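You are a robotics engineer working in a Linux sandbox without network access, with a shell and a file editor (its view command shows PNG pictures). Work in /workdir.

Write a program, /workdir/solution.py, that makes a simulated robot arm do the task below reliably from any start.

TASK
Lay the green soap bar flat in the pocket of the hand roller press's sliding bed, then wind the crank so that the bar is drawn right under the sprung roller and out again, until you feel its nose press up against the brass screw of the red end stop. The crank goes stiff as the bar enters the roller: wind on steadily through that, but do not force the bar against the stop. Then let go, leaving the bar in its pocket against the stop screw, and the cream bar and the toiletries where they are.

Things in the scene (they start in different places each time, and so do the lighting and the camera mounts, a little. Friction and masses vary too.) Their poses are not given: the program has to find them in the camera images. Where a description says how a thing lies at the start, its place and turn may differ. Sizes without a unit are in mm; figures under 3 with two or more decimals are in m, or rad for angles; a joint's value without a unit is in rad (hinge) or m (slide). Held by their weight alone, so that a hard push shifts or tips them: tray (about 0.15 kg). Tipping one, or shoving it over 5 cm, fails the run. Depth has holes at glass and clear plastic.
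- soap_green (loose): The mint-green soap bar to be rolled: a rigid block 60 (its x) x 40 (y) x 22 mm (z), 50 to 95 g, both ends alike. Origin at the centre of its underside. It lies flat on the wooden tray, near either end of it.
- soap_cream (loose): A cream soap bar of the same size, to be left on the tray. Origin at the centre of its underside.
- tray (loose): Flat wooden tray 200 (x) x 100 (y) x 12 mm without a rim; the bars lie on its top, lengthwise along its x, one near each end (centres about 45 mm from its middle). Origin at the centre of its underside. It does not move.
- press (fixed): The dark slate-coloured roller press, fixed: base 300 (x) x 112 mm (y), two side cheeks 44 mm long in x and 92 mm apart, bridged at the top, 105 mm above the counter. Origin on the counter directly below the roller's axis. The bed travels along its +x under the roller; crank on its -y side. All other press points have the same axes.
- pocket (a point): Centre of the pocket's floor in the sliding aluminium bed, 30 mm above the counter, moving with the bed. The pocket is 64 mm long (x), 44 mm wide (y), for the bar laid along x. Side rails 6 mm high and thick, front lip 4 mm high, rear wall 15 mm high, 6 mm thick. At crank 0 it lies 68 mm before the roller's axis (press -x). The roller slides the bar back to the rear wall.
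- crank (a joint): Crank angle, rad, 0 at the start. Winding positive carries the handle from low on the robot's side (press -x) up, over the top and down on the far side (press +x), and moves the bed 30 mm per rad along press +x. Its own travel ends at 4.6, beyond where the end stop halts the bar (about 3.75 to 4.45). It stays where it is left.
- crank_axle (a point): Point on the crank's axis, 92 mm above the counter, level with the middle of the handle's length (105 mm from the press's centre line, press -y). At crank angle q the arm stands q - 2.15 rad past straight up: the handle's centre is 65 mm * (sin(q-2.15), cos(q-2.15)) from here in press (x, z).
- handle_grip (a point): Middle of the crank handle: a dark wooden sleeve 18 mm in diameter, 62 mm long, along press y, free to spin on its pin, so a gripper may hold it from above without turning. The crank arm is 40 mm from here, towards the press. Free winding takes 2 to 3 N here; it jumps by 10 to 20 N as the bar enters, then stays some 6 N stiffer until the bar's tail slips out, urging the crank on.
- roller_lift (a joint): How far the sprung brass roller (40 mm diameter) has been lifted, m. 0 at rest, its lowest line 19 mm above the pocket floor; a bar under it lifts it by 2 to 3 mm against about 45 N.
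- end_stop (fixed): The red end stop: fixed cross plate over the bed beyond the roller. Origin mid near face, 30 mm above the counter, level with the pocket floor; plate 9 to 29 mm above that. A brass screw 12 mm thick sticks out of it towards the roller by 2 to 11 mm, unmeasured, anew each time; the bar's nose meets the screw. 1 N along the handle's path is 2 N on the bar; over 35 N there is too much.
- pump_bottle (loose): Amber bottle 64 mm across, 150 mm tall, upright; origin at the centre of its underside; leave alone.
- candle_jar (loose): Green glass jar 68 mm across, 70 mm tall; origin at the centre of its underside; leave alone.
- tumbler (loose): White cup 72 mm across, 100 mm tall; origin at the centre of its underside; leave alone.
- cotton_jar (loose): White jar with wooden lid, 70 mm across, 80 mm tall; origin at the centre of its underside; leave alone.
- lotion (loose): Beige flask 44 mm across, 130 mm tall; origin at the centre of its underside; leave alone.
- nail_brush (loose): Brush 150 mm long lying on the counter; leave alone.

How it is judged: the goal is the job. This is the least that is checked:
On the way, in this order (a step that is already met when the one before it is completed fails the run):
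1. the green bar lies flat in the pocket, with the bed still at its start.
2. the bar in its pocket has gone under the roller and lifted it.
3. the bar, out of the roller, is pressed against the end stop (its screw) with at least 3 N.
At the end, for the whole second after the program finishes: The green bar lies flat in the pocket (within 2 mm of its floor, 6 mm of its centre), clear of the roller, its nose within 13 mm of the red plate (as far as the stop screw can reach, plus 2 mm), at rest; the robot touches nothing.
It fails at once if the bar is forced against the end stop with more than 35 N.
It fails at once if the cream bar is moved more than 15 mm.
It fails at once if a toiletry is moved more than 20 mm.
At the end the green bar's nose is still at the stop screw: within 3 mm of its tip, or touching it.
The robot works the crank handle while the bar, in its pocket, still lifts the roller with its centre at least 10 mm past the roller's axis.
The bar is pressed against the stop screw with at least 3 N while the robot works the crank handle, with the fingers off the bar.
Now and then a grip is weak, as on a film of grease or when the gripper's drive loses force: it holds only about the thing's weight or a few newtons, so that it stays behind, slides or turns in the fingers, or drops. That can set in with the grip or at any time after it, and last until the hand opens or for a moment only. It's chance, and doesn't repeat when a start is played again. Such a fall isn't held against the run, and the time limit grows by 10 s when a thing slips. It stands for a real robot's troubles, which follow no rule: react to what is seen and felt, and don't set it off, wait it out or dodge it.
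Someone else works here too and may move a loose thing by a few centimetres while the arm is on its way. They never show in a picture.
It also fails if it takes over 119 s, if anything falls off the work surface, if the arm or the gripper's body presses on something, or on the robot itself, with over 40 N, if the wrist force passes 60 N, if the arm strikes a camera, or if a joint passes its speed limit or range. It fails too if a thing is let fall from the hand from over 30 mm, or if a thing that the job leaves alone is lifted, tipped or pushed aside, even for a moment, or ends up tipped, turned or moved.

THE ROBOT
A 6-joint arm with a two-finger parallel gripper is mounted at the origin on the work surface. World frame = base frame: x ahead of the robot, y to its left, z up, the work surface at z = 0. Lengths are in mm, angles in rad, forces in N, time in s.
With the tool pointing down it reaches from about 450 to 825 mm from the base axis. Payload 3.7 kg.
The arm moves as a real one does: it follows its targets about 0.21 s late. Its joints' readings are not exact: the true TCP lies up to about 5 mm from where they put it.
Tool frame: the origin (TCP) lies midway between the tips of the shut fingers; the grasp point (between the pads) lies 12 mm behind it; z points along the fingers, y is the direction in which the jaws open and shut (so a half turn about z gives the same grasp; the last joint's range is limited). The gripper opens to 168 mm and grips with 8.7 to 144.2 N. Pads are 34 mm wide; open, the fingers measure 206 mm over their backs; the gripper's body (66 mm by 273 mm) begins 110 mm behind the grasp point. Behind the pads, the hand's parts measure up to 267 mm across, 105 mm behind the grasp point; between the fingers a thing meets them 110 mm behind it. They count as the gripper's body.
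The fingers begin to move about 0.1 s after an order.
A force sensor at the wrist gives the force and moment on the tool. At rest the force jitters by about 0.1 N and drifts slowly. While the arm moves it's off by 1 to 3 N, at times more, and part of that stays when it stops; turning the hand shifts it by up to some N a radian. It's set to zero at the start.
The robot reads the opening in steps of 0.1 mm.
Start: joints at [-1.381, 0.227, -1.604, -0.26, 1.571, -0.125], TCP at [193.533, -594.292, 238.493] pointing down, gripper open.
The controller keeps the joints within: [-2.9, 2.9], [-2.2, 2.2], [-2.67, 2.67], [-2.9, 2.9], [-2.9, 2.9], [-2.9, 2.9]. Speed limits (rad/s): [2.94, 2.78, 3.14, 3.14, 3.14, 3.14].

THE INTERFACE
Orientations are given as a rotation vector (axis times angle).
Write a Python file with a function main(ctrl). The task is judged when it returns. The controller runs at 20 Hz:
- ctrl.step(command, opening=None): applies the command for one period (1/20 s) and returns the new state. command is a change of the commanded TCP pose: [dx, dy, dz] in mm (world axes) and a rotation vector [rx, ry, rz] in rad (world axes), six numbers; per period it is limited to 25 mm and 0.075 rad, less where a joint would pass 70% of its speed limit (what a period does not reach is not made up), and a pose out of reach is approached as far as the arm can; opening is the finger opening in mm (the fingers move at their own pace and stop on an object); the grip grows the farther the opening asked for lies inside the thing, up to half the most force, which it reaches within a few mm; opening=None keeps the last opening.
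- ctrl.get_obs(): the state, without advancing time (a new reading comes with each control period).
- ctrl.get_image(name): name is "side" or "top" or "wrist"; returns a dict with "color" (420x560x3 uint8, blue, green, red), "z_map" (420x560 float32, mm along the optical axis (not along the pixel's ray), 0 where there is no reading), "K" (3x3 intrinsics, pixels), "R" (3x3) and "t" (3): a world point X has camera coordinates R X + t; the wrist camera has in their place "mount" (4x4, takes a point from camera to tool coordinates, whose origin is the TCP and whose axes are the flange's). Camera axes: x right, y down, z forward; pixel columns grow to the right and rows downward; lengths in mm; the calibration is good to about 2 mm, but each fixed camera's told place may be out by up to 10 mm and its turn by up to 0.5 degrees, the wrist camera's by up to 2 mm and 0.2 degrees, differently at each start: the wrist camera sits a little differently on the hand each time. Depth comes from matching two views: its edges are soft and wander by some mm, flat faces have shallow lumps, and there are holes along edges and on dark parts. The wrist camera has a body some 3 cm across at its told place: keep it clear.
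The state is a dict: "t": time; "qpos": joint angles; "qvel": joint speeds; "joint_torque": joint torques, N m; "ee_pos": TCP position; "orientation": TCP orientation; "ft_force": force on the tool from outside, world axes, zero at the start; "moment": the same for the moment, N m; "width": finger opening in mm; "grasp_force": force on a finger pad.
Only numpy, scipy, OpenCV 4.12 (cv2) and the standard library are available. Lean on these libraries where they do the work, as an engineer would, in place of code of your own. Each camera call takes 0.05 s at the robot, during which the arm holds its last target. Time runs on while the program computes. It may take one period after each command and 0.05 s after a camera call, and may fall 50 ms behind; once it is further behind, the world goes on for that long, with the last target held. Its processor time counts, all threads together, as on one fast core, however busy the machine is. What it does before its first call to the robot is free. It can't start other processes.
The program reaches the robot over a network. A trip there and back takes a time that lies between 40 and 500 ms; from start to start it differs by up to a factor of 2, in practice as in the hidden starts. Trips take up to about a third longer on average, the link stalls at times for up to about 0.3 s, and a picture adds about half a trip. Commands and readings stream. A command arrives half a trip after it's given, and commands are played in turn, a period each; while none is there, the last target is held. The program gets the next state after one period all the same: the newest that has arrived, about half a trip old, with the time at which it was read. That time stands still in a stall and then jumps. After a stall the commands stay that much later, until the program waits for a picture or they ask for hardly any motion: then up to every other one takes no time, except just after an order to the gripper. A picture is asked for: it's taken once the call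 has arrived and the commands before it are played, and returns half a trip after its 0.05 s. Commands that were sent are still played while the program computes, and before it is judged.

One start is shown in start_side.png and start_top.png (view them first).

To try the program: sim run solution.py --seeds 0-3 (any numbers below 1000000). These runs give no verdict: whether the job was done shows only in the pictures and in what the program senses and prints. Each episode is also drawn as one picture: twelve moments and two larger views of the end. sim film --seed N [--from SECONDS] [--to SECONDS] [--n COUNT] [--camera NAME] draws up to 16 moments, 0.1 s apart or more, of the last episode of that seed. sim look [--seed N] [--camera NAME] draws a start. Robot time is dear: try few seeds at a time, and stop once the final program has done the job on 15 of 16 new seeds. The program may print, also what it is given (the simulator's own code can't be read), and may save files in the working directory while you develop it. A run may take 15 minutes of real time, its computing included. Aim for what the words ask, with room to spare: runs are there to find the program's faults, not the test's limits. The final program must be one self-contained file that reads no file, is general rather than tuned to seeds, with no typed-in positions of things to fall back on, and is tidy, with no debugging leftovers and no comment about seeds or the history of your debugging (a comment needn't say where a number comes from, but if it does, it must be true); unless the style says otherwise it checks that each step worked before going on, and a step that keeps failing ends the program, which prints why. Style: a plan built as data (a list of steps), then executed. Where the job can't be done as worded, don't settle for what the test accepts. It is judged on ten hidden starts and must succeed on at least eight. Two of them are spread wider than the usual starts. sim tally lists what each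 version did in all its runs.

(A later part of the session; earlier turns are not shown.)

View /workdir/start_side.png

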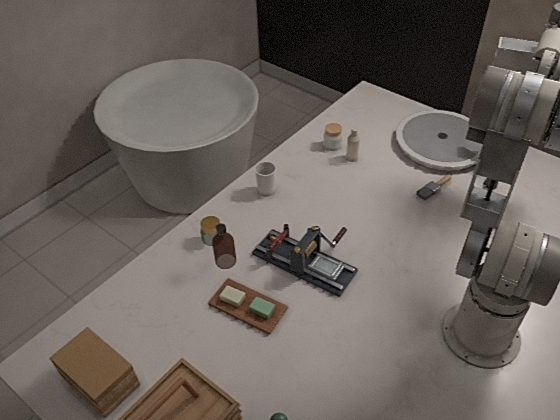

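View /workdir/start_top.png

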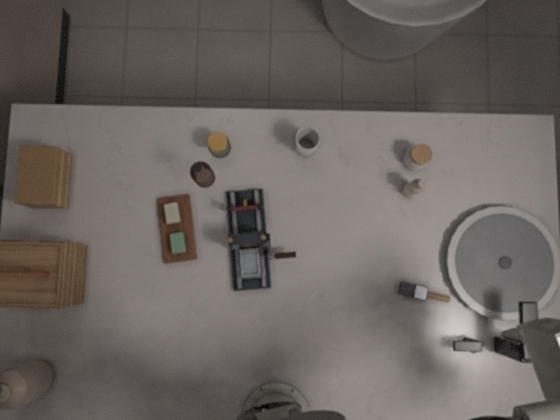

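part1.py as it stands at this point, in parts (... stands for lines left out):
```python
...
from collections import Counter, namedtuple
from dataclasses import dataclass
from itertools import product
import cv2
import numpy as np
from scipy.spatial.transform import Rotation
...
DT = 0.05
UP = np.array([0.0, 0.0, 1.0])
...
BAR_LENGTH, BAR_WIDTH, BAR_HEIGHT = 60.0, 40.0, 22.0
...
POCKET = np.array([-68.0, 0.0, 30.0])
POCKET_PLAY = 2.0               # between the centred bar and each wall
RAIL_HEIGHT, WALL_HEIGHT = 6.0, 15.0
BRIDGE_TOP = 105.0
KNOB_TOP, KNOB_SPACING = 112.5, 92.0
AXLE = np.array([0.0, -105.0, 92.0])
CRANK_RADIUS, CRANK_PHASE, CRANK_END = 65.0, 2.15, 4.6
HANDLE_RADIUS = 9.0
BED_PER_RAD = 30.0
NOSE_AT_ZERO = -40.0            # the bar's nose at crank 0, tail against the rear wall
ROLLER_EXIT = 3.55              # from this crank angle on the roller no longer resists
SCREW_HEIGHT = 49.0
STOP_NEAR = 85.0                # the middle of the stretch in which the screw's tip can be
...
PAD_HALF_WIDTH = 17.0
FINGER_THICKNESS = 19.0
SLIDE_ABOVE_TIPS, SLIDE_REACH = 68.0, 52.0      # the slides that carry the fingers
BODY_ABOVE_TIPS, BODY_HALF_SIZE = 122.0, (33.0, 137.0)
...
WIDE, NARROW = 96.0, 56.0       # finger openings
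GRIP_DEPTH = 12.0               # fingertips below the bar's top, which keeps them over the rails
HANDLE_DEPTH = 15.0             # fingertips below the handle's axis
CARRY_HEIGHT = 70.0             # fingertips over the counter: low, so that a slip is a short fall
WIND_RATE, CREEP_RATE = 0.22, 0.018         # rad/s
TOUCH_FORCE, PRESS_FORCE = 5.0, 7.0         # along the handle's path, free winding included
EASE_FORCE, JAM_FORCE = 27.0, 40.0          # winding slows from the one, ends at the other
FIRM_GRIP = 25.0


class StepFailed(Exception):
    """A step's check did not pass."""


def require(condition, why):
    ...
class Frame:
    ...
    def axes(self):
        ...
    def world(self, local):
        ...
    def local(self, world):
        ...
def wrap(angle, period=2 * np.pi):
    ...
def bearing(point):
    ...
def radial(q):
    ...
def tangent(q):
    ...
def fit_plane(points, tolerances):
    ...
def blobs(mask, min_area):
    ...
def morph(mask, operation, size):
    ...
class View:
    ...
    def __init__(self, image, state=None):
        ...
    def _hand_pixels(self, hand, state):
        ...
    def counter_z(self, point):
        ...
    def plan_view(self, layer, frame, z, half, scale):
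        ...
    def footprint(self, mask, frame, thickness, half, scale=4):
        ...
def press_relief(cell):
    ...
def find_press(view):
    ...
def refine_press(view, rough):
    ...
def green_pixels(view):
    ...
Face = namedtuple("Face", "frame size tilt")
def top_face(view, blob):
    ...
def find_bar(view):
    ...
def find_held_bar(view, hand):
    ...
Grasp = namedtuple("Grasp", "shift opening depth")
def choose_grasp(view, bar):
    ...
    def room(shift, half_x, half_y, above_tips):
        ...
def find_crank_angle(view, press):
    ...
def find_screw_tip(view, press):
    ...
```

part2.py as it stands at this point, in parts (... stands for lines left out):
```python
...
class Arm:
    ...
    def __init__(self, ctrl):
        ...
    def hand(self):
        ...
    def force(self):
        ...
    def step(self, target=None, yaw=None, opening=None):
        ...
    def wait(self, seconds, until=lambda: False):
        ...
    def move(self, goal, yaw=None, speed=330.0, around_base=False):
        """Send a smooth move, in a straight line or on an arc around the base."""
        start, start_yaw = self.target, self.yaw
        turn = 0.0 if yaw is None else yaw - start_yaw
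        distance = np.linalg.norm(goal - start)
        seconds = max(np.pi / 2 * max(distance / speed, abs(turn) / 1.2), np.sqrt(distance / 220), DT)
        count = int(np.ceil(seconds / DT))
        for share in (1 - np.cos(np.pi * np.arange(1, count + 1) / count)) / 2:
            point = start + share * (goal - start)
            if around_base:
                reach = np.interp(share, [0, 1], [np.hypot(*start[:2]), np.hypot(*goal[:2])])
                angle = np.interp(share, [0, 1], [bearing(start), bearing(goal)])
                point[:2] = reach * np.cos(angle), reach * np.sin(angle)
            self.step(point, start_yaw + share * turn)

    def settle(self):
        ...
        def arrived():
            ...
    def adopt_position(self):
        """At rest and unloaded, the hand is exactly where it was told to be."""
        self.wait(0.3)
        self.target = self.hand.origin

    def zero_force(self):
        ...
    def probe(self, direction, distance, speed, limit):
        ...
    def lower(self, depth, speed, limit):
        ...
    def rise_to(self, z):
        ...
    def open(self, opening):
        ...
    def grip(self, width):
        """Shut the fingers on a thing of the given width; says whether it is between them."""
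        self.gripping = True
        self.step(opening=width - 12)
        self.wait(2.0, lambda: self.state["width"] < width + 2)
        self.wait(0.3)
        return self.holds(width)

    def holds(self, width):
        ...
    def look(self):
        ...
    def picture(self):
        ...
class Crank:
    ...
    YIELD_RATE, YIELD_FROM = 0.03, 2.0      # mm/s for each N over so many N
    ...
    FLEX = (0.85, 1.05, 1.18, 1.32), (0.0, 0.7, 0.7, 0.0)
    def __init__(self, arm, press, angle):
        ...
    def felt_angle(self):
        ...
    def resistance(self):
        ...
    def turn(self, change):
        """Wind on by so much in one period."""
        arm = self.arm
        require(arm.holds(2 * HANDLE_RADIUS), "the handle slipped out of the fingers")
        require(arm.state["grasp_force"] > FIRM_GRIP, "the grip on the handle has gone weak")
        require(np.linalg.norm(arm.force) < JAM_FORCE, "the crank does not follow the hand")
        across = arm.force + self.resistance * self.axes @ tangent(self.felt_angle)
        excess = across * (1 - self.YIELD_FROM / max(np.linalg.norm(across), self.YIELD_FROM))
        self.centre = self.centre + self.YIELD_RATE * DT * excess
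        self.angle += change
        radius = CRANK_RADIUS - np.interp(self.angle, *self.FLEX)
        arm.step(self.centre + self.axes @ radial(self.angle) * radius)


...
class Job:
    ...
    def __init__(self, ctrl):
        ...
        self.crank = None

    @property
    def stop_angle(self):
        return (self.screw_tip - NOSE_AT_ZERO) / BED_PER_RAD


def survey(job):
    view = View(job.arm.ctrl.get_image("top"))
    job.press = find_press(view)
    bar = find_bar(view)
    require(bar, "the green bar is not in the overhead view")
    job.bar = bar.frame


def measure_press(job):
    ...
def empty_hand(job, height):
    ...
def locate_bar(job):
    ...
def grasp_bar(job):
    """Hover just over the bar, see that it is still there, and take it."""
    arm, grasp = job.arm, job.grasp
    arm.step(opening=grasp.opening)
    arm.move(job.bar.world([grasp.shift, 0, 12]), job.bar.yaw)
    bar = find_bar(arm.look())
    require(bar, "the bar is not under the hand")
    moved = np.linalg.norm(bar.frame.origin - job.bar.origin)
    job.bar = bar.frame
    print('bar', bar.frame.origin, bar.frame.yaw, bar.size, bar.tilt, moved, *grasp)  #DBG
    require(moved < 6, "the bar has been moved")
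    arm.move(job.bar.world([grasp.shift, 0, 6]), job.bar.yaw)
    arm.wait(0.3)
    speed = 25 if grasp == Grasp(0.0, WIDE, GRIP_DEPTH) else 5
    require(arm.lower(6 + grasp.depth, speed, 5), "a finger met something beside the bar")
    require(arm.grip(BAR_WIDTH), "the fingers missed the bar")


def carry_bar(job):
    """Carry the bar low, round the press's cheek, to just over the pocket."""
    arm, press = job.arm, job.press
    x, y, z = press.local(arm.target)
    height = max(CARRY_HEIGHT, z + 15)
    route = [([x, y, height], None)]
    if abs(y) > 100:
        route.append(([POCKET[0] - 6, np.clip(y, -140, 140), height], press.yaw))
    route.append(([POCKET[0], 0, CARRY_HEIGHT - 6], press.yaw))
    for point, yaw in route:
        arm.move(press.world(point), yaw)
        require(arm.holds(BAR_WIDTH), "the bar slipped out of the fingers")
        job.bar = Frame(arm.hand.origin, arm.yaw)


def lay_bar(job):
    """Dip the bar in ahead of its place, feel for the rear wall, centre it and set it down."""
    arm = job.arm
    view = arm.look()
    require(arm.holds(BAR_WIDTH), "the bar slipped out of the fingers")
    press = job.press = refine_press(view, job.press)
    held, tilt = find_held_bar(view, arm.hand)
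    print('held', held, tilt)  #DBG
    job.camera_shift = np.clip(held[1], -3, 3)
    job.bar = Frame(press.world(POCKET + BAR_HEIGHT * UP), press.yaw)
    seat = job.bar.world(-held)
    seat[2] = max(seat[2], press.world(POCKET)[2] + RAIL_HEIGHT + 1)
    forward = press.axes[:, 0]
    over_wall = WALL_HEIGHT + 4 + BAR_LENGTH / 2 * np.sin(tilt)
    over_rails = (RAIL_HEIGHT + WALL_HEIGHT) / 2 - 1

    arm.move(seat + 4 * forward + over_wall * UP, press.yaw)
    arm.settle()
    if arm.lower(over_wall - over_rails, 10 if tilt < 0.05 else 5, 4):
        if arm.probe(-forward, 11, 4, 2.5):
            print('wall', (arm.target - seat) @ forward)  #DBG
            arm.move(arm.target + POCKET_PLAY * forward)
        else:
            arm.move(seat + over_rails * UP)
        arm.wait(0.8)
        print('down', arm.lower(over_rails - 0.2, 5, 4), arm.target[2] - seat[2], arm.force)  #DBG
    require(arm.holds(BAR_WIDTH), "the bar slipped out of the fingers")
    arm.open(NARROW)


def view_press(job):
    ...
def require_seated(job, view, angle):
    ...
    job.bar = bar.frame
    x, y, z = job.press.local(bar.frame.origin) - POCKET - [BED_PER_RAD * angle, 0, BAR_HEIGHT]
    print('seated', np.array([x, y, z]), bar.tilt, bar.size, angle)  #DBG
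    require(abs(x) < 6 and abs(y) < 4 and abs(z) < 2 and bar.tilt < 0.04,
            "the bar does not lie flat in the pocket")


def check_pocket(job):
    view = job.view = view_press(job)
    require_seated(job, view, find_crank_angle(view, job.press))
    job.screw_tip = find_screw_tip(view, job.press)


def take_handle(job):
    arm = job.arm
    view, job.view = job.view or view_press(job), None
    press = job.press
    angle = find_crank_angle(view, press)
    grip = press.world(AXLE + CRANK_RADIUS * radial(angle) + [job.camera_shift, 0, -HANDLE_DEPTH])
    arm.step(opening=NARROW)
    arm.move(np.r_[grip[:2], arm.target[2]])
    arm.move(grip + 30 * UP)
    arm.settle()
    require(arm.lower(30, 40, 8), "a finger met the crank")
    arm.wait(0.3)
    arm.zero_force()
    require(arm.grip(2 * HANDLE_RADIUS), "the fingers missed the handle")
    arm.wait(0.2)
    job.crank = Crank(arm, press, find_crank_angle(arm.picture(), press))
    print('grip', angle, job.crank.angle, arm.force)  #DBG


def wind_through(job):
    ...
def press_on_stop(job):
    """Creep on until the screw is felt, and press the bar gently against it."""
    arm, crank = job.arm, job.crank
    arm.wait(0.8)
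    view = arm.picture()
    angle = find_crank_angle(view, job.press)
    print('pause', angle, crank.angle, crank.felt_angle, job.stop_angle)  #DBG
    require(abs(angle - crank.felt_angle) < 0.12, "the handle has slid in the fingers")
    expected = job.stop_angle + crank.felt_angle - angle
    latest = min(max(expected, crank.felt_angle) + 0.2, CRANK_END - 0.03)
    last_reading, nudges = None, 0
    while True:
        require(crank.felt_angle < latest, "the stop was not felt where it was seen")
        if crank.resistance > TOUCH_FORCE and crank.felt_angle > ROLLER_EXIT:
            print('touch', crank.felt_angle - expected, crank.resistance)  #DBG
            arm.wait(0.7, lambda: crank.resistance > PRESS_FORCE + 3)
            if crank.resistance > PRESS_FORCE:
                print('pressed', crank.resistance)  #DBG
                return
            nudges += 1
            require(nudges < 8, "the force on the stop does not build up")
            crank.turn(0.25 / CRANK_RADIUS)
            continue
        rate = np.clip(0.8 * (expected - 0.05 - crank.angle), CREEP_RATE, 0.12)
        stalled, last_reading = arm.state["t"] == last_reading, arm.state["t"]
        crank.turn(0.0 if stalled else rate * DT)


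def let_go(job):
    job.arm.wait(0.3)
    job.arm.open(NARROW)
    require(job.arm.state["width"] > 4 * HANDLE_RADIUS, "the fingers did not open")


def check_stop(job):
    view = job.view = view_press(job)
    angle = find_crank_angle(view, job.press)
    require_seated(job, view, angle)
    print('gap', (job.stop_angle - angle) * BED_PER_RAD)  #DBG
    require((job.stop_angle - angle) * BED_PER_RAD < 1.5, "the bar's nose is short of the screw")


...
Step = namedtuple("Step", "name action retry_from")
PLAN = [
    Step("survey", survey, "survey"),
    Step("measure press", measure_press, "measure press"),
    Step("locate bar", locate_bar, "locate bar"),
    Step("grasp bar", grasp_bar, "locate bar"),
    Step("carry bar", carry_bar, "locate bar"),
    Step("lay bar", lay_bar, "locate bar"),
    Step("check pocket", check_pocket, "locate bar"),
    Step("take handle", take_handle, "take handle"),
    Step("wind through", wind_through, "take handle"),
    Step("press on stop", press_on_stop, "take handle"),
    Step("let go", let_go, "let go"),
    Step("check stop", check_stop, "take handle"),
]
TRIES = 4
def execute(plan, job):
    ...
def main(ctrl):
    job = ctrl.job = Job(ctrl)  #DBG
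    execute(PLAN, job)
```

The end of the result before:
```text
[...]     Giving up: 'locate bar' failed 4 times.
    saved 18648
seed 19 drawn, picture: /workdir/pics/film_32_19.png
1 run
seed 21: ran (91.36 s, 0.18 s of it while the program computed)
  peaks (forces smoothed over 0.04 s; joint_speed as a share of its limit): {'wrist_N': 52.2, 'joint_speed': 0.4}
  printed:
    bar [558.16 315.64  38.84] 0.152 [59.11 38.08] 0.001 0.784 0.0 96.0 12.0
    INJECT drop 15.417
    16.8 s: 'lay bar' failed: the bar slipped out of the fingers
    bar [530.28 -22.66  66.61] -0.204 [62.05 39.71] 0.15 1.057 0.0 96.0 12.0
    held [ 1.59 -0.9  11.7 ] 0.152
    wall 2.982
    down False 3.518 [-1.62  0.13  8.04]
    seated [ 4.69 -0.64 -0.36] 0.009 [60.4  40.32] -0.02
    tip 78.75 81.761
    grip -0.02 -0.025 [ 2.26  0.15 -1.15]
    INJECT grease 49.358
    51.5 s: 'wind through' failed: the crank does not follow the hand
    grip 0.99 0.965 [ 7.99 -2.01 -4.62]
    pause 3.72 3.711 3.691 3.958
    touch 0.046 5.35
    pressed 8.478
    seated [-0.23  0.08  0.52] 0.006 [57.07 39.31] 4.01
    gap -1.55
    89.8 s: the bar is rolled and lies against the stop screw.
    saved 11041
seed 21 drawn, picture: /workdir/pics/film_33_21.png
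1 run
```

```bash
cd /workdir; python3 - <<'E'
import pickle,cv2,numpy as np
from part1 import *
log,ims,j=pickle.load(open('d/r18648.pk','rb'))
cv2.imwrite('m.png',cv2.resize(ims[-1]['color'],None,fx=2,fy=2))
np.set_printoptions(precision=1,suppress=True)
for c,op,o in log:
    if 12<o['t']<15.6 and int(o['t']*20)%3==0:print(round(o['t'],2),o['ee_pos'],round(o['width'],1),round(o['grasp_force'],1))
log,ims,j=pickle.load(open('d/r11041.pk','rb'));A=Frame(*j['press']).axes
for c,op,o in log[::2]:
    if 49.3<o['t']<52.4:
        e=(o['ee_pos']-j['centre'])@A;q=np.arctan2(e[0],e[2])+2.15;f=o['ft_force']@A;print(round(o['t'],2),round(q,2),np.array([-f@tangent(q),f@radial(q),np.linalg.norm(f)]),o['width'])
E
```

View /workdir/m.png

```text
49.39 0.88 [  3.7 -17.4  17.8] 17.228
49.5 0.9 [  3.7 -16.7  17.1] 17.228
49.6 0.92 [  3.8 -15.6  16.1] 17.228
49.7 0.94 [-2.1 -2.4  3.3] 17.958
49.78 0.95 [-0.   0.1  0.3] 18.396
49.87 0.97 [1.2 4.4 4.5] 18.396
49.99 0.98 [ 4.4  9.3 10.3] 18.541999999999998
50.1 1.0 [ 4.7 11.1 12. ] 18.541999999999998
50.19 1.02 [ 4.5 10.8 11.7] 18.541999999999998
50.27 1.04 [ 4.4 10.4 11.3] 18.541999999999998
50.38 1.05 [ 7.  13.  14.8] 18.541999999999998
50.49 1.07 [ 8.5 15.5 17.7] 18.541999999999998
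50.56 1.08 [ 9.5 17.4 19.8] 18.541999999999998
50.56 1.08 [ 9.5 17.4 19.8] 18.541999999999998
50.56 1.08 [ 9.5 17.4 19.8] 18.541999999999998
50.88 1.11 [14.1 24.7 28.5] 18.688
50.99 1.11 [14.7 24.9 29. ] 18.688
51.09 1.12 [15.8 26.2 30.7] 18.688
51.2 1.13 [17.  27.9 32.6] 18.834
51.28 1.14 [18.5 30.5 35.7] 18.834
51.4 1.15 [21.5 33.7 40. ] 18.834
51.5 1.16 [22.9 35.8 42.5] 18.834
```

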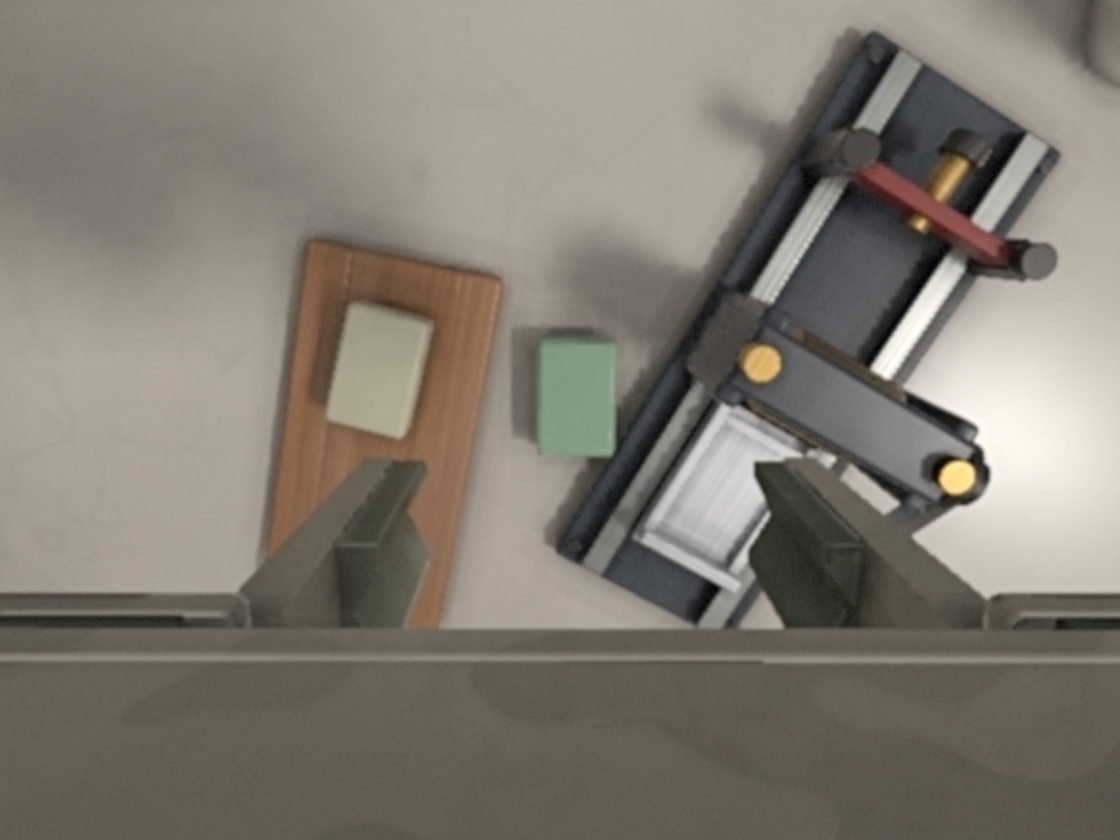

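```bash
cd /workdir; python3 - <<'E'
s=open('part1.py').read()
s=s.replace("FIRM_GRIP = 25.0","SLIDE_FORCE = 20.0              # outward on the hand: the pads are wedging the handle along\nFIRM_GRIP = 25.0                # on a pad")
open('part1.py','w').write(s)
s=open('part2.py').read()
s=s.replace('''        across = arm.force +''','''        require(arm.force @ self.axes @ radial(self.felt_angle) < SLIDE_FORCE,
                "the handle is sliding in the fingers")
        across = arm.force +''')
s=s.replace("says whether it is between them","says whether they hold it firmly").replace('''        self.wait(0.3)
        return self.holds(width)''','''        self.wait(0.3)
        return self.holds(width) and self.wait(0.3, lambda: self.state["grasp_force"] > FIRM_GRIP)''')
s=s.replace('''    require(arm.grip(BAR_WIDTH), "the fingers missed the bar")
''','''    if not arm.grip(BAR_WIDTH):
        arm.open(grasp.opening)
        raise StepFailed("no firm grip on the bar")
''').replace('"the fingers missed the handle"','"no firm grip on the handle"')
s=s.replace("arm.move(press.world(point), yaw)","arm.move(press.world(point), yaw, speed=200)")
s=s.replace("        print('down', arm.lower(over_rails - 0.2, 5, 4), arm.target[2] - seat[2], arm.force)  #DBG\n","        arm.lower(over_rails - 0.2, 5, 4)\n")
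s=s.replace("print('pressed', crank.resistance)  #DBG",'print(f"Felt the stop: {crank.resistance:.1f} N at the handle.")')
s=s.replace('''    print('gap', (job.stop_angle - angle) * BED_PER_RAD)  #DBG
    require((job.stop_angle - angle) * BED_PER_RAD < 1.5, "the bar's nose is short of the screw")
''','''    gap = (job.stop_angle - angle) * BED_PER_RAD
    require(gap < 1.5, f"the bar's nose is {gap:.1f} mm short of the screw")
''')
s=s.replace("    job = ctrl.job = Job(ctrl)  #DBG\n    execute(PLAN, job)","    execute(PLAN, Job(ctrl))")
s=s.replace("""        seconds = max(np.pi / 2 * max(distance / speed, abs(turn) / 1.2), np.sqrt(distance / 220), DT)
""","""        at_top_speed = max(distance / speed, abs(turn) / 1.2)
        seconds = max(np.pi / 2 * at_top_speed, np.sqrt(distance / 220), DT)
""")
s=s.replace("def survey(job):\n",'def survey(job):\n    """Find the press and the green bar roughly, from overhead."""\n')
s=s.replace("def check_pocket(job):\n",'def check_pocket(job):\n    """See that the bar is seated, and measure how far the stop screw sticks out."""\n')
s=s.replace("def take_handle(job):\n",'def take_handle(job):\n    """Grip the handle from above, wherever on its circle it stands."""\n')
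s=s.replace("def check_stop(job):\n",'def check_stop(job):\n    """See that the bar lies in its pocket and that the bed has brought it up to the screw."""\n')
t=open('part1.py').read()+s
t=''.join(l for l in t.splitlines(True) if '#DBG' not in l)
open('solution.py','w').write(t)
E
awk 'length>100' solution.py; cat solution.py
```

```text
"""Lay the green soap bar in the roller press and wind it through to the end stop.

Lengths are in mm, angles in rad, forces in N. The job is the list PLAN near the end.
"""
from collections import Counter, namedtuple
from dataclasses import dataclass
from itertools import product

import cv2
import numpy as np
from scipy.spatial.transform import Rotation

cv2.setNumThreads(1)

DT = 0.05
UP = np.array([0.0, 0.0, 1.0])

# The bar.
BAR_LENGTH, BAR_WIDTH, BAR_HEIGHT = 60.0, 40.0, 22.0

# The press, in its own frame.
POCKET = np.array([-68.0, 0.0, 30.0])
POCKET_PLAY = 2.0               # between the centred bar and each wall
RAIL_HEIGHT, WALL_HEIGHT = 6.0, 15.0
BRIDGE_TOP = 105.0
KNOB_TOP, KNOB_SPACING = 112.5, 92.0
AXLE = np.array([0.0, -105.0, 92.0])
CRANK_RADIUS, CRANK_PHASE, CRANK_END = 65.0, 2.15, 4.6
HANDLE_RADIUS = 9.0
BED_PER_RAD = 30.0
NOSE_AT_ZERO = -40.0            # the bar's nose at crank 0, tail against the rear wall
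ROLLER_EXIT = 3.55              # from this crank angle on the roller no longer resists
SCREW_HEIGHT = 49.0
STOP_NEAR = 85.0                # the middle of the stretch in which the screw's tip can be

# The hand.
PAD_HALF_WIDTH = 17.0
FINGER_THICKNESS = 19.0
SLIDE_ABOVE_TIPS, SLIDE_REACH = 68.0, 52.0      # the slides that carry the fingers
BODY_ABOVE_TIPS, BODY_HALF_SIZE = 122.0, (33.0, 137.0)

# Handling.
WIDE, NARROW = 96.0, 56.0       # finger openings
GRIP_DEPTH = 12.0               # fingertips below the bar's top, which keeps them over the rails
HANDLE_DEPTH = 15.0             # fingertips below the handle's axis
CARRY_HEIGHT = 70.0             # fingertips over the counter: low, so that a slip is a short fall
WIND_RATE, CREEP_RATE = 0.22, 0.018         # rad/s
TOUCH_FORCE, PRESS_FORCE = 5.0, 7.0         # along the handle's path, free winding included
EASE_FORCE, JAM_FORCE = 27.0, 40.0          # winding slows from the one, ends at the other
SLIDE_FORCE = 20.0              # outward on the hand: the pads are wedging the handle along
FIRM_GRIP = 25.0                # on a pad


class StepFailed(Exception):
    """A step's check did not pass."""


def require(condition, why):
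    if not condition:
        raise StepFailed(why)


# ---------------------------------------------------------------- geometry

@dataclass
class Frame:
    """An upright frame: an origin in the world and a turn about z."""
    origin: np.ndarray
    yaw: float

    @property
    def axes(self):
        return Rotation.from_euler("z", self.yaw).as_matrix()

    def world(self, local):
        return np.asarray(local, float) @ self.axes.T + self.origin

    def local(self, world):
        return (world - self.origin) @ self.axes


def wrap(angle, period=2 * np.pi):
    return (angle + period / 2) % period - period / 2


def bearing(point):
    return np.arctan2(point[1], point[0])


def radial(q):
    """Unit vector from the axle to the handle at crank angle q, in press axes."""
    return np.array([np.sin(q - CRANK_PHASE), 0.0, np.cos(q - CRANK_PHASE)])


def tangent(q):
    """The handle's direction of travel at crank angle q, in press axes."""
    return radial(q + np.pi / 2)


def fit_plane(points, tolerances):
    """Coefficients of z = a x + b y + c, refitted to the points within each tolerance."""
    design = np.c_[points[:, :2], np.ones(len(points))]
    plane = np.array([0.0, 0.0, np.median(points[:, 2])])
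    for tolerance in tolerances:
        near = np.abs(design @ plane - points[:, 2]) < tolerance
        if near.sum() >= 10:
            plane = np.linalg.lstsq(design[near], points[near, 2], rcond=None)[0]
    return plane


def blobs(mask, min_area):
    """The connected regions of a mask, largest first."""
    count, labels, stats, _ = cv2.connectedComponentsWithStats(mask.astype(np.uint8))
    order = sorted(range(1, count), key=lambda i: -stats[i, cv2.CC_STAT_AREA])
    return [labels == i for i in order if stats[i, cv2.CC_STAT_AREA] >= min_area]


def morph(mask, operation, size):
    kernel = np.ones((size, size), np.uint8)
    return cv2.morphologyEx(mask.astype(np.uint8), operation, kernel) > 0


# ---------------------------------------------------------------- perception

class View:
    """A picture with a world point, a height over the counter and a colour for each pixel."""

    def __init__(self, image, state=None):
        self.K = image["K"]
        if state is None:
            self.rotation, self.eye = image["R"].T, -image["R"].T @ image["t"]
        else:
            hand = Rotation.from_rotvec(state["orientation"]).as_matrix()
            self.rotation = hand @ image["mount"][:3, :3]
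            self.eye = hand @ image["mount"][:3, 3] + state["ee_pos"]
        depth = image["z_map"]
        rows, cols = np.indices(depth.shape, np.float32)
        to_ray = (self.rotation @ np.linalg.inv(self.K)).astype(np.float32)
        self.rays = cv2.transform(np.dstack([cols, rows, np.ones_like(cols)]), to_ray)
        self.points = self.rays * depth[..., None] + self.eye.astype(np.float32)
        self.valid = depth > 0
        self.own = np.zeros_like(self.valid) if state is None else self._hand_pixels(hand, state)
        self.valid &= ~self.own

        sample = self.points[::6, ::6]
        on_counter = self.valid[::6, ::6] & (np.abs(sample[..., 2]) < 25)
        require(on_counter.sum() > 100, "the counter is not in view")
        self.counter = fit_plane(sample[on_counter], (8, 5, 3))
        self.height = self.points[..., 2] - self.counter_z(self.points)

        on_counter &= np.abs(self.height[::6, ::6]) < 4
        white = np.median(image["color"][::6, ::6][on_counter], axis=0)
        self.blue, self.green, self.red = cv2.split(
            (image["color"] + np.float32(1)) / white.astype(np.float32))

    def _hand_pixels(self, hand, state):
        tool = (self.points - state["ee_pos"].astype(np.float32)) @ hand.astype(np.float32)
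        x, y, z = cv2.split(tool)
        fingers = (np.abs(x) < PAD_HALF_WIDTH + 4) & (z < 4) & (np.abs(y) > state["width"] / 2 - 3)
        carriers = (z < -35) & (x < 45) & (np.abs(y) > state["width"] / 2 - 6)
        return self.valid & (fingers | carriers | (z < -100))

    def counter_z(self, point):
        a, b, c = self.counter.tolist()
        return a * point[..., 0] + b * point[..., 1] + c

    def plan_view(self, layer, frame, z, half, scale):
        """A layer of the picture as if painted on the level z of a frame: rows y, columns x."""
        corner = frame.world([-half, -half, z]) - self.eye
        plane = np.c_[frame.axes[:, :2] / scale, corner]
        size = int(2 * half * scale) + 1
        return cv2.warpPerspective(layer.astype(np.float32), self.K @ self.rotation.T @ plane,
                                   (size, size), flags=cv2.INTER_LINEAR | cv2.WARP_INVERSE_MAP)

    def footprint(self, mask, frame, thickness, half, scale=4):
        """The (x, y) points of an upright prism whose top lies at the frame's origin.

        Its outline in the picture includes side faces; what the outline covers at both the
        top's and the bottom's level does not.
        """
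        soft = cv2.GaussianBlur(mask.astype(np.float32), (3, 3), 0)
        top, bottom = (self.plan_view(soft, frame, z, half, scale) for z in (0, -thickness))
        return np.argwhere(np.minimum(top, bottom) > 0.5)[:, ::-1] / scale - half


def press_relief(cell):
    """The press's heights seen from above: rows y, columns x, centred on its origin."""
    y, x = np.mgrid[-18:19, -41:42] * cell
    relief = np.zeros(x.shape, np.float32)
    relief[(np.abs(x) < 150) & (np.abs(y) < 56)] = 18
    relief[(np.abs(x - POCKET[0]) < 38) & (np.abs(y) < 28)] = 33
    relief[(np.abs(x - 92) < 7) & (np.abs(y) < 50)] = 50
    relief[(np.abs(x) < 20) & (np.abs(y) < 54)] = BRIDGE_TOP
    return cv2.GaussianBlur(relief, (3, 3), 0)


def find_press(view):
    """The press's rough frame, by matching its relief to the overhead view."""
    cell, size = 4.0, 300
    corner = np.array([0.0, -size * cell / 2])
    seen = view.valid & (view.height > -15)
    cells = np.rint((view.points[seen][:, :2] - corner) / cell).astype(int)
    inside = ((cells >= 0) & (cells < size)).all(axis=1)
    relief = np.zeros((size, size), np.float32)
    np.maximum.at(relief, tuple(cells[inside].T[::-1]), view.height[seen][inside])
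    relief = cv2.morphologyEx(np.minimum(relief, 120), cv2.MORPH_CLOSE, np.ones((3, 3)))

    template = press_relief(cell)
    matches = []
    for degrees in range(-75, 76, 3):
        turn = cv2.getRotationMatrix2D((size / 2, size / 2), degrees, 1)
        misfits = cv2.matchTemplate(cv2.warpAffine(relief, turn, (size, size)), template,
                                    cv2.TM_SQDIFF)
        misfit, _, place, _ = cv2.minMaxLoc(misfits)
        centre = np.add(place, np.array(template.shape[::-1]) // 2)
        matches.append((misfit, degrees, cv2.invertAffineTransform(turn) @ np.r_[centre, 1]))
    misfit, degrees, centre = min(matches, key=lambda match: match[0])
    require(misfit < 0.5 * np.sum(template ** 2), "the press is not in the overhead view")
    return Frame(np.r_[corner + centre * cell, 0.0], np.radians(degrees))


def refine_press(view, rough):
    """The press's exact frame, from the two brass knobs on its bridge."""
    near = np.linalg.norm(view.points[..., :2] - rough.origin[:2], axis=2) < 95
    high = view.valid & near & (np.abs(view.height - KNOB_TOP + 3) < 9)
    brass = (view.red > 1.35 * view.blue) & (view.red > 0.25)
    brass = morph(brass & morph(high, cv2.MORPH_DILATE, 7), cv2.MORPH_OPEN, 3)
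    knobs = []
    for blob in blobs(brass, 100):
        top = view.points[blob & view.valid & (np.abs(view.height - KNOB_TOP) < 3)]
        if len(top) > 0.4 * blob.sum():
            frame = Frame(np.median(top, axis=0), 0.0)
            disc = view.footprint(blob, frame, KNOB_TOP - BRIDGE_TOP, 15)
            knobs.append(frame.world(np.r_[disc.mean(axis=0), 0.0]))
    require(len(knobs) >= 2, "the press's two knobs are not in view")
    right, left = sorted(knobs[:2], key=lambda knob: rough.local(knob)[1])
    require(abs(np.linalg.norm(left - right) - KNOB_SPACING) < 3, "the knobs do not fit the press")
    press = Frame((left + right) / 2 - KNOB_TOP * UP, bearing(left - right) - np.pi / 2)
    x, y, z = press.local(view.points[high]).T
    press.origin[2] += np.median(z[(np.abs(x) < 10) & (np.abs(y) < 30)]) - BRIDGE_TOP
    return press


def green_pixels(view):
    return (view.green > 1.11 * view.red) & (view.green > 1.04 * view.blue) & (view.green > 0.25)


# The face of the bar that is up: a frame at its middle, its (length, width), its slope.
Face = namedtuple("Face", "frame size tilt")


def top_face(view, blob):
    """A frame on a blob's upper face (turned like the world), its slope and its pixels."""
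    points = view.points[morph(blob, cv2.MORPH_ERODE, 3) & view.valid].astype(float)
    require(len(points) > 20, "no depth on the green bar")
    plane = fit_plane(points, (12, 6, 3, 2))
    sunk = view.points[..., :2] @ plane[:2] + plane[2] - view.points[..., 2]
    face = blob & ~(view.valid & (np.abs(sunk) > 4.5))
    centre = view.points[face & view.valid][:, :2].mean(axis=0)
    return Frame(np.r_[centre, centre @ plane[:2] + plane[2]], 0.0), plane[:2], face


def find_bar(view):
    """The upper face of the green bar, or None if it is not in view."""
    mask = green_pixels(view) & morph(view.valid & (view.height > 6), cv2.MORPH_CLOSE, 5)
    for blob in blobs(morph(mask, cv2.MORPH_OPEN, 3), 60):
        if (blob & view.valid).sum() < 0.7 * blob.sum():
            continue
        frame, slope, face = top_face(view, blob)
        outline = view.footprint(face, frame, 0, 55, scale=2)
        if len(outline) < 100:
            continue
        centre, (length, width), degrees = cv2.minAreaRect(outline.astype(np.float32))
        if length < width:
            length, width, degrees = width, length, degrees + 90
        if 32 < length < 72 and 15 < width < 50:
            origin = frame.world(np.r_[centre, slope @ centre])
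            yaw = bearing(origin) + wrap(np.radians(degrees) - bearing(origin), np.pi)
            return Face(Frame(origin, yaw), (length, width), np.arctan(np.hypot(*slope)))
    return None


def find_held_bar(view, hand):
    """The middle of the held bar's top in the hand's frame, and the bar's tilt."""
    x, y, z = cv2.split(hand.local(view.points).astype(np.float32))
    between = view.valid & (np.abs(x) < 55) & (np.abs(y) < 24) & (z > -12) & (z < 40)
    found = blobs(green_pixels(view) & morph(between, cv2.MORPH_CLOSE, 5), 1000)
    require(found, "the bar is not in the hand")
    frame, slope, face = top_face(view, found[0])
    top = Frame(hand.world(hand.local(frame.origin) * UP), hand.yaw)
    x, y = view.footprint(face, top, 0, 55).T
    # The hand may hide the bar's tail and flanks, but not its nose.
    nose = np.percentile(x, 99.7)
    side = y[np.abs(x - nose + 6) < 2].mean()
    tilt = np.arctan(np.hypot(*slope))
    along = nose - BAR_LENGTH / 2 * np.cos(tilt)
    return np.array([along, side, top.origin[2] - hand.origin[2]]), tilt


# How to take the bar: shift along it, finger opening, fingertip depth below its top.
Grasp = namedtuple("Grasp", "shift opening depth")


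def choose_grasp(view, bar):
    """The deepest, then the widest and most central grasp for which the hand has room."""
    sharp = view.valid & ~morph(view.own, cv2.MORPH_DILATE, 15)
    x, y, z = bar.local(view.points[sharp]).T
    near = (np.abs(x) < 50) & (np.abs(y) > BAR_WIDTH / 2 + 5) & (z > -GRIP_DEPTH - 3)
    x, y, z = x[near], np.abs(y[near]), z[near]

    def room(shift, half_x, half_y, above_tips):
        heights = np.sort(z[(np.abs(x - shift) < half_x + 3) & (y < half_y + 3)])
        return above_tips - heights[-8] - 2 if len(heights) >= 8 else np.inf

    grasps = []
    for shift, opening in product((0.0, -8.0, 8.0), (WIDE, 72.0, NARROW, 50.0)):
        parts = [(PAD_HALF_WIDTH, opening / 2 + FINGER_THICKNESS, 0.0),
                 (BODY_HALF_SIZE[0], opening / 2 + SLIDE_REACH, SLIDE_ABOVE_TIPS),
                 (*BODY_HALF_SIZE, BODY_ABOVE_TIPS)]
        depth = min(GRIP_DEPTH, *(room(shift, *part) for part in parts))
        grasps.append(Grasp(shift, opening, depth))
    best = max(grasps, key=lambda grasp: grasp.depth // 2)
    require(best.depth >= 4, "there is no room for the hand around the bar")
    return best


def find_crank_angle(view, press):
    """The crank angle at which the wooden handle's skin fits the depth points best."""
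    points = press.local(view.points[view.valid & (view.red > 1.15 * view.blue)]) - AXLE
    reach = np.hypot(points[:, 0], points[:, 2])
    points = points[(np.abs(points[:, 1]) < 29) & (np.abs(reach - CRANK_RADIUS) < 14)]
    require(len(points) > 30, "the crank handle is not in view")
    points = points[::1 + len(points) // 300] * [1, 0, 1]
    angles = np.arange(-0.2, CRANK_END + 0.1, 0.005)
    centres = CRANK_RADIUS * np.array([radial(q) for q in angles])
    offsets = points[None] - centres[:, None]
< truncated lines 337-412 >
...:
            return (np.linalg.norm(self.state["ee_pos"] - self.target) < 1.0
                    and np.abs(self.state["qvel"]).max() < 0.012)
        if not self.wait(2.0, arrived):
            self.target = self.hand.origin
            raise StepFailed("the hand did not reach its target")

    def adopt_position(self):
        """At rest and unloaded, the hand is exactly where it was told to be."""
        self.wait(0.3)
        self.target = self.hand.origin

    def zero_force(self):
        self.force_zero = np.array(self.state["ft_force"])

    def probe(self, direction, distance, speed, limit):
        """Advance with care. On meeting something, go back to where that was and say True."""
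        self.zero_force()
        start = self.target
        for count in range(1, round((distance / speed + 1.5) / DT)):
            self.step(start + min(count * speed * DT, distance) * direction)
            reached = (self.hand.origin - start) @ direction
            if -self.force @ direction > limit:
                self.step(start + max(reached, (self.target - start) @ direction - 20) * direction)
                return True
            if reached > distance - 0.5:
                break
        return False

    def lower(self, depth, speed, limit):
        """Go down with care; says whether the way was free."""
        return not self.probe(-UP, depth, speed, limit)

    def rise_to(self, z):
        if self.target[2] < z - 1:
            self.move(np.r_[self.target[:2], z])

    def open(self, opening):
        self.gripping = False
        self.step(opening=opening)
        self.wait(2.0, lambda: abs(self.state["width"] - opening) < 1.5)

    def grip(self, width):
        """Shut the fingers on a thing of the given width; says whether they hold it firmly."""
        self.gripping = True
        self.step(opening=width - 12)
        self.wait(2.0, lambda: self.state["width"] < width + 2)
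        self.wait(0.3)
        return self.holds(width) and self.wait(0.3, lambda: self.state["grasp_force"] > FIRM_GRIP)

    def holds(self, width):
        return self.gripping and abs(self.state["width"] - width) < 3

    def look(self):
        self.settle()
        return self.picture()

    def picture(self):
        image = self.ctrl.get_image("wrist")
        self.step()
        return View(image, self.state)


class Crank:
    """The crank with its handle in the hand: winds it, and yields to force across its path."""

    YIELD_RATE, YIELD_FROM = 0.03, 2.0      # mm/s for each N over so many N
    # The arm flexes outwards as the bar enters the roller: (crank angles, mm to aim inwards).
    FLEX = (0.85, 1.05, 1.18, 1.32), (0.0, 0.7, 0.7, 0.0)

    def __init__(self, arm, press, angle):
        self.arm, self.axes, self.angle = arm, press.axes, angle
        self.centre = arm.target - self.axes @ radial(angle) * CRANK_RADIUS

    @property
    def felt_angle(self):
        """The angle at the time of the newest reading, which trails the commanded one."""
        x, _, z = (self.arm.hand.origin - self.centre) @ self.axes
        return np.arctan2(x, z) + CRANK_PHASE

    @property
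    def resistance(self):
        return -self.arm.force @ self.axes @ tangent(self.felt_angle)

    def turn(self, change):
        """Wind on by so much in one period."""
        arm = self.arm
        require(arm.holds(2 * HANDLE_RADIUS), "the handle slipped out of the fingers")
        require(arm.state["grasp_force"] > FIRM_GRIP, "the grip on the handle has gone weak")
        require(np.linalg.norm(arm.force) < JAM_FORCE, "the crank does not follow the hand")
        require(arm.force @ self.axes @ radial(self.felt_angle) < SLIDE_FORCE,
                "the handle is sliding in the fingers")
        across = arm.force + self.resistance * self.axes @ tangent(self.felt_angle)
        excess = across * (1 - self.YIELD_FROM / max(np.linalg.norm(across), self.YIELD_FROM))
        self.centre = self.centre + self.YIELD_RATE * DT * excess
        self.angle += change
        radius = CRANK_RADIUS - np.interp(self.angle, *self.FLEX)
        arm.step(self.centre + self.axes @ radial(self.angle) * radius)


# ---------------------------------------------------------------- the steps

class Job:
    """What the steps share: the arm and what has been measured so far."""

    def __init__(self, ctrl):
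        self.arm = Arm(ctrl)
        self.park = Frame(self.arm.target + 20 * UP, self.arm.yaw)
        self.press = None           # Frame
        self.bar = None             # Frame on the bar's top, where it was last known to be
        self.grasp = None
        self.camera_shift = 0.0     # where the wrist camera sees the middle between the pads
        self.screw_tip = None       # press x
        self.view = None            # a picture of the press that still shows it as it is
        self.crank = None

    @property
    def stop_angle(self):
        return (self.screw_tip - NOSE_AT_ZERO) / BED_PER_RAD


def survey(job):
    """Find the press and the green bar roughly, from overhead."""
    view = View(job.arm.ctrl.get_image("top"))
    job.press = find_press(view)
    bar = find_bar(view)
    require(bar, "the green bar is not in the overhead view")
    job.bar = bar.frame


def measure_press(job):
    arm = job.arm
    arm.step(opening=WIDE)
    arm.move(job.press.world([-50, 0, 240]), job.press.yaw, around_base=True)
    job.press = refine_press(arm.look(), job.press)
    arm.adopt_position()


def empty_hand(job, height):
    """Let go of whatever is held, without letting it fall, and rise straight up."""
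    arm = job.arm
    if arm.holds(BAR_WIDTH):
        arm.lower(arm.target[2] - job.press.origin[2] - 5, 6, 4)
    if arm.gripping:
        arm.open(NARROW)
    arm.rise_to(height)


def locate_bar(job):
    """Find the bar from well above it, and choose how to take it."""
    arm = job.arm
    empty_hand(job, 190)
    arm.step(opening=WIDE)
    for _ in range(4):
        arm.move(np.r_[job.bar.origin[:2], 190], job.bar.yaw, around_base=True)
        view = arm.look()
        bar = find_bar(view)
        if bar is None:
            arm.move(job.park.origin, job.park.yaw, around_base=True)
            arm.settle()
            bar = find_bar(View(arm.ctrl.get_image("top")))
            require(bar, "the green bar is nowhere to be seen")
        job.bar = bar.frame
        if np.linalg.norm(bar.frame.origin[:2] - arm.target[:2]) < 45:
            break
    else:
        raise StepFailed("the bar is never under the hand")
    require(bar.size[0] > BAR_LENGTH - 10 and bar.size[1] > BAR_WIDTH - 8,
            "the bar does not lie on its broad face")
    job.grasp = choose_grasp(view, job.bar)


def grasp_bar(job):
    """Hover just over the bar, see that it is still there, and take it."""
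    arm, grasp = job.arm, job.grasp
    arm.step(opening=grasp.opening)
    arm.move(job.bar.world([grasp.shift, 0, 12]), job.bar.yaw)
    bar = find_bar(arm.look())
    require(bar, "the bar is not under the hand")
    moved = np.linalg.norm(bar.frame.origin - job.bar.origin)
    job.bar = bar.frame
    require(moved < 6, "the bar has been moved")
    arm.move(job.bar.world([grasp.shift, 0, 6]), job.bar.yaw)
    arm.wait(0.3)
    speed = 25 if grasp == Grasp(0.0, WIDE, GRIP_DEPTH) else 5
    require(arm.lower(6 + grasp.depth, speed, 5), "a finger met something beside the bar")
    if not arm.grip(BAR_WIDTH):
        arm.open(grasp.opening)
        raise StepFailed("no firm grip on the bar")


def carry_bar(job):
    """Carry the bar low, round the press's cheek, to just over the pocket."""
    arm, press = job.arm, job.press
    x, y, z = press.local(arm.target)
    height = max(CARRY_HEIGHT, z + 15)
    route = [([x, y, height], None)]
    if abs(y) > 100:
        route.append(([POCKET[0] - 6, np.clip(y, -140, 140), height], press.yaw))
    route.append(([POCKET[0], 0, CARRY_HEIGHT - 6], press.yaw))
    for point, yaw in route:
        arm.move(press.world(point), yaw, speed=200)
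        require(arm.holds(BAR_WIDTH), "the bar slipped out of the fingers")
        job.bar = Frame(arm.hand.origin, arm.yaw)


def lay_bar(job):
    """Dip the bar in ahead of its place, feel for the rear wall, centre it and set it down."""
    arm = job.arm
    view = arm.look()
    require(arm.holds(BAR_WIDTH), "the bar slipped out of the fingers")
    press = job.press = refine_press(view, job.press)
    held, tilt = find_held_bar(view, arm.hand)
    job.camera_shift = np.clip(held[1], -3, 3)
    job.bar = Frame(press.world(POCKET + BAR_HEIGHT * UP), press.yaw)
    seat = job.bar.world(-held)
    seat[2] = max(seat[2], press.world(POCKET)[2] + RAIL_HEIGHT + 1)
    forward = press.axes[:, 0]
    over_wall = WALL_HEIGHT + 4 + BAR_LENGTH / 2 * np.sin(tilt)
    over_rails = (RAIL_HEIGHT + WALL_HEIGHT) / 2 - 1

    arm.move(seat + 4 * forward + over_wall * UP, press.yaw)
    arm.settle()
    if arm.lower(over_wall - over_rails, 10 if tilt < 0.05 else 5, 4):
        if arm.probe(-forward, 11, 4, 2.5):
            arm.move(arm.target + POCKET_PLAY * forward)
        else:
            arm.move(seat + over_rails * UP)
        arm.wait(0.8)
        arm.lower(over_rails - 0.2, 5, 4)
    require(arm.holds(BAR_WIDTH), "the bar slipped out of the fingers")
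    arm.open(NARROW)


def view_press(job):
    """With the hand empty and turned for the crank, take a picture of the whole press."""
    arm = job.arm
    empty_hand(job, job.press.origin[2] + 185)
    arm.step(opening=WIDE)
    arm.move(job.press.world([0, -90, 200]), job.press.yaw + np.pi / 2)
    view = arm.look()
    job.press = refine_press(view, job.press)
    return view


def require_seated(job, view, angle):
    """Check that the bar lies flat in the pocket at a crank angle."""
    bar = find_bar(view)
    require(bar, "the bar is not on the press")
    job.bar = bar.frame
    x, y, z = job.press.local(bar.frame.origin) - POCKET - [BED_PER_RAD * angle, 0, BAR_HEIGHT]
    require(abs(x) < 6 and abs(y) < 4 and abs(z) < 2 and bar.tilt < 0.04,
            "the bar does not lie flat in the pocket")


def check_pocket(job):
    """See that the bar is seated, and measure how far the stop screw sticks out."""
    view = job.view = view_press(job)
    require_seated(job, view, find_crank_angle(view, job.press))
    job.screw_tip = find_screw_tip(view, job.press)


def take_handle(job):
    """Grip the handle from above, wherever on its circle it stands."""
    arm = job.arm
    view, job.view = job.view or view_press(job), None
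    press = job.press
    angle = find_crank_angle(view, press)
    grip = press.world(AXLE + CRANK_RADIUS * radial(angle) + [job.camera_shift, 0, -HANDLE_DEPTH])
    arm.step(opening=NARROW)
    arm.move(np.r_[grip[:2], arm.target[2]])
    arm.move(grip + 30 * UP)
    arm.settle()
    require(arm.lower(30, 40, 8), "a finger met the crank")
    arm.wait(0.3)
    arm.zero_force()
    require(arm.grip(2 * HANDLE_RADIUS), "no firm grip on the handle")
    arm.wait(0.2)
    job.crank = Crank(arm, press, find_crank_angle(arm.picture(), press))


def wind_through(job):
    """Wind steadily through the roller, to a little short of where the screw was seen."""
    crank = job.crank
    goal, rate = job.stop_angle - 0.25, 0.0
    while crank.angle < goal:
        ease = np.interp(np.linalg.norm(job.arm.force), [EASE_FORCE, JAM_FORCE], [1, 0.1])
        rate = min(rate + 0.3 * DT, ease * WIND_RATE, 0.05 + 2 * (goal - crank.angle))
        crank.turn(rate * DT)
        require(crank.felt_angle < ROLLER_EXIT or crank.resistance < 2 * PRESS_FORCE,
                "the crank met something before the stop")


def press_on_stop(job):
    """Creep on until the screw is felt, and press the bar gently against it."""
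    arm, crank = job.arm, job.crank
    arm.wait(0.8)
    view = arm.picture()
    angle = find_crank_angle(view, job.press)
    require(abs(angle - crank.felt_angle) < 0.12, "the handle has slid in the fingers")
    expected = job.stop_angle + crank.felt_angle - angle
    latest = min(max(expected, crank.felt_angle) + 0.2, CRANK_END - 0.03)
    last_reading, nudges = None, 0
    while True:
        require(crank.felt_angle < latest, "the stop was not felt where it was seen")
        if crank.resistance > TOUCH_FORCE and crank.felt_angle > ROLLER_EXIT:
            arm.wait(0.7, lambda: crank.resistance > PRESS_FORCE + 3)
            if crank.resistance > PRESS_FORCE:
                print(f"Felt the stop: {crank.resistance:.1f} N at the handle.")
                return
            nudges += 1
            require(nudges < 8, "the force on the stop does not build up")
            crank.turn(0.25 / CRANK_RADIUS)
            continue
        rate = np.clip(0.8 * (expected - 0.05 - crank.angle), CREEP_RATE, 0.12)
        stalled, last_reading = arm.state["t"] == last_reading, arm.state["t"]
        crank.turn(0.0 if stalled else rate * DT)


def let_go(job):
    job.arm.wait(0.3)
    job.arm.open(NARROW)
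    require(job.arm.state["width"] > 4 * HANDLE_RADIUS, "the fingers did not open")


def check_stop(job):
    """See that the bar lies in its pocket and that the bed has brought it up to the screw."""
    view = job.view = view_press(job)
    angle = find_crank_angle(view, job.press)
    require_seated(job, view, angle)
    gap = (job.stop_angle - angle) * BED_PER_RAD
    require(gap < 1.5, f"the bar's nose is {gap:.1f} mm short of the screw")


# ---------------------------------------------------------------- the plan

# A step that fails sends the job back to the step named in retry_from.
Step = namedtuple("Step", "name action retry_from")

PLAN = [
    Step("survey", survey, "survey"),
    Step("measure press", measure_press, "measure press"),
    Step("locate bar", locate_bar, "locate bar"),
    Step("grasp bar", grasp_bar, "locate bar"),
    Step("carry bar", carry_bar, "locate bar"),
    Step("lay bar", lay_bar, "locate bar"),
    Step("check pocket", check_pocket, "locate bar"),
    Step("take handle", take_handle, "take handle"),
    Step("wind through", wind_through, "take handle"),
    Step("press on stop", press_on_stop, "take handle"),
    Step("let go", let_go, "let go"),
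    Step("check stop", check_stop, "take handle"),
]
TRIES = 4


def execute(plan, job):
    names = [step.name for step in plan]
    failures = Counter()
    index = 0
    while index < len(plan):
        step = plan[index]
        try:
            step.action(job)
        except StepFailed as why:
            failures[step.name] += 1
            print(f"{job.arm.state['t']:.1f} s: '{step.name}' failed: {why}")
            if failures[step.name] == TRIES:
                print(f"Giving up: '{step.name}' failed {TRIES} times.")
                empty_hand(job, 200)
                return
            index = names.index(step.retry_from)
        else:
            index += 1
    print(f"{job.arm.state['t']:.1f} s: the bar is rolled and lies against the stop screw.")


def main(ctrl):
    execute(PLAN, Job(ctrl))
```

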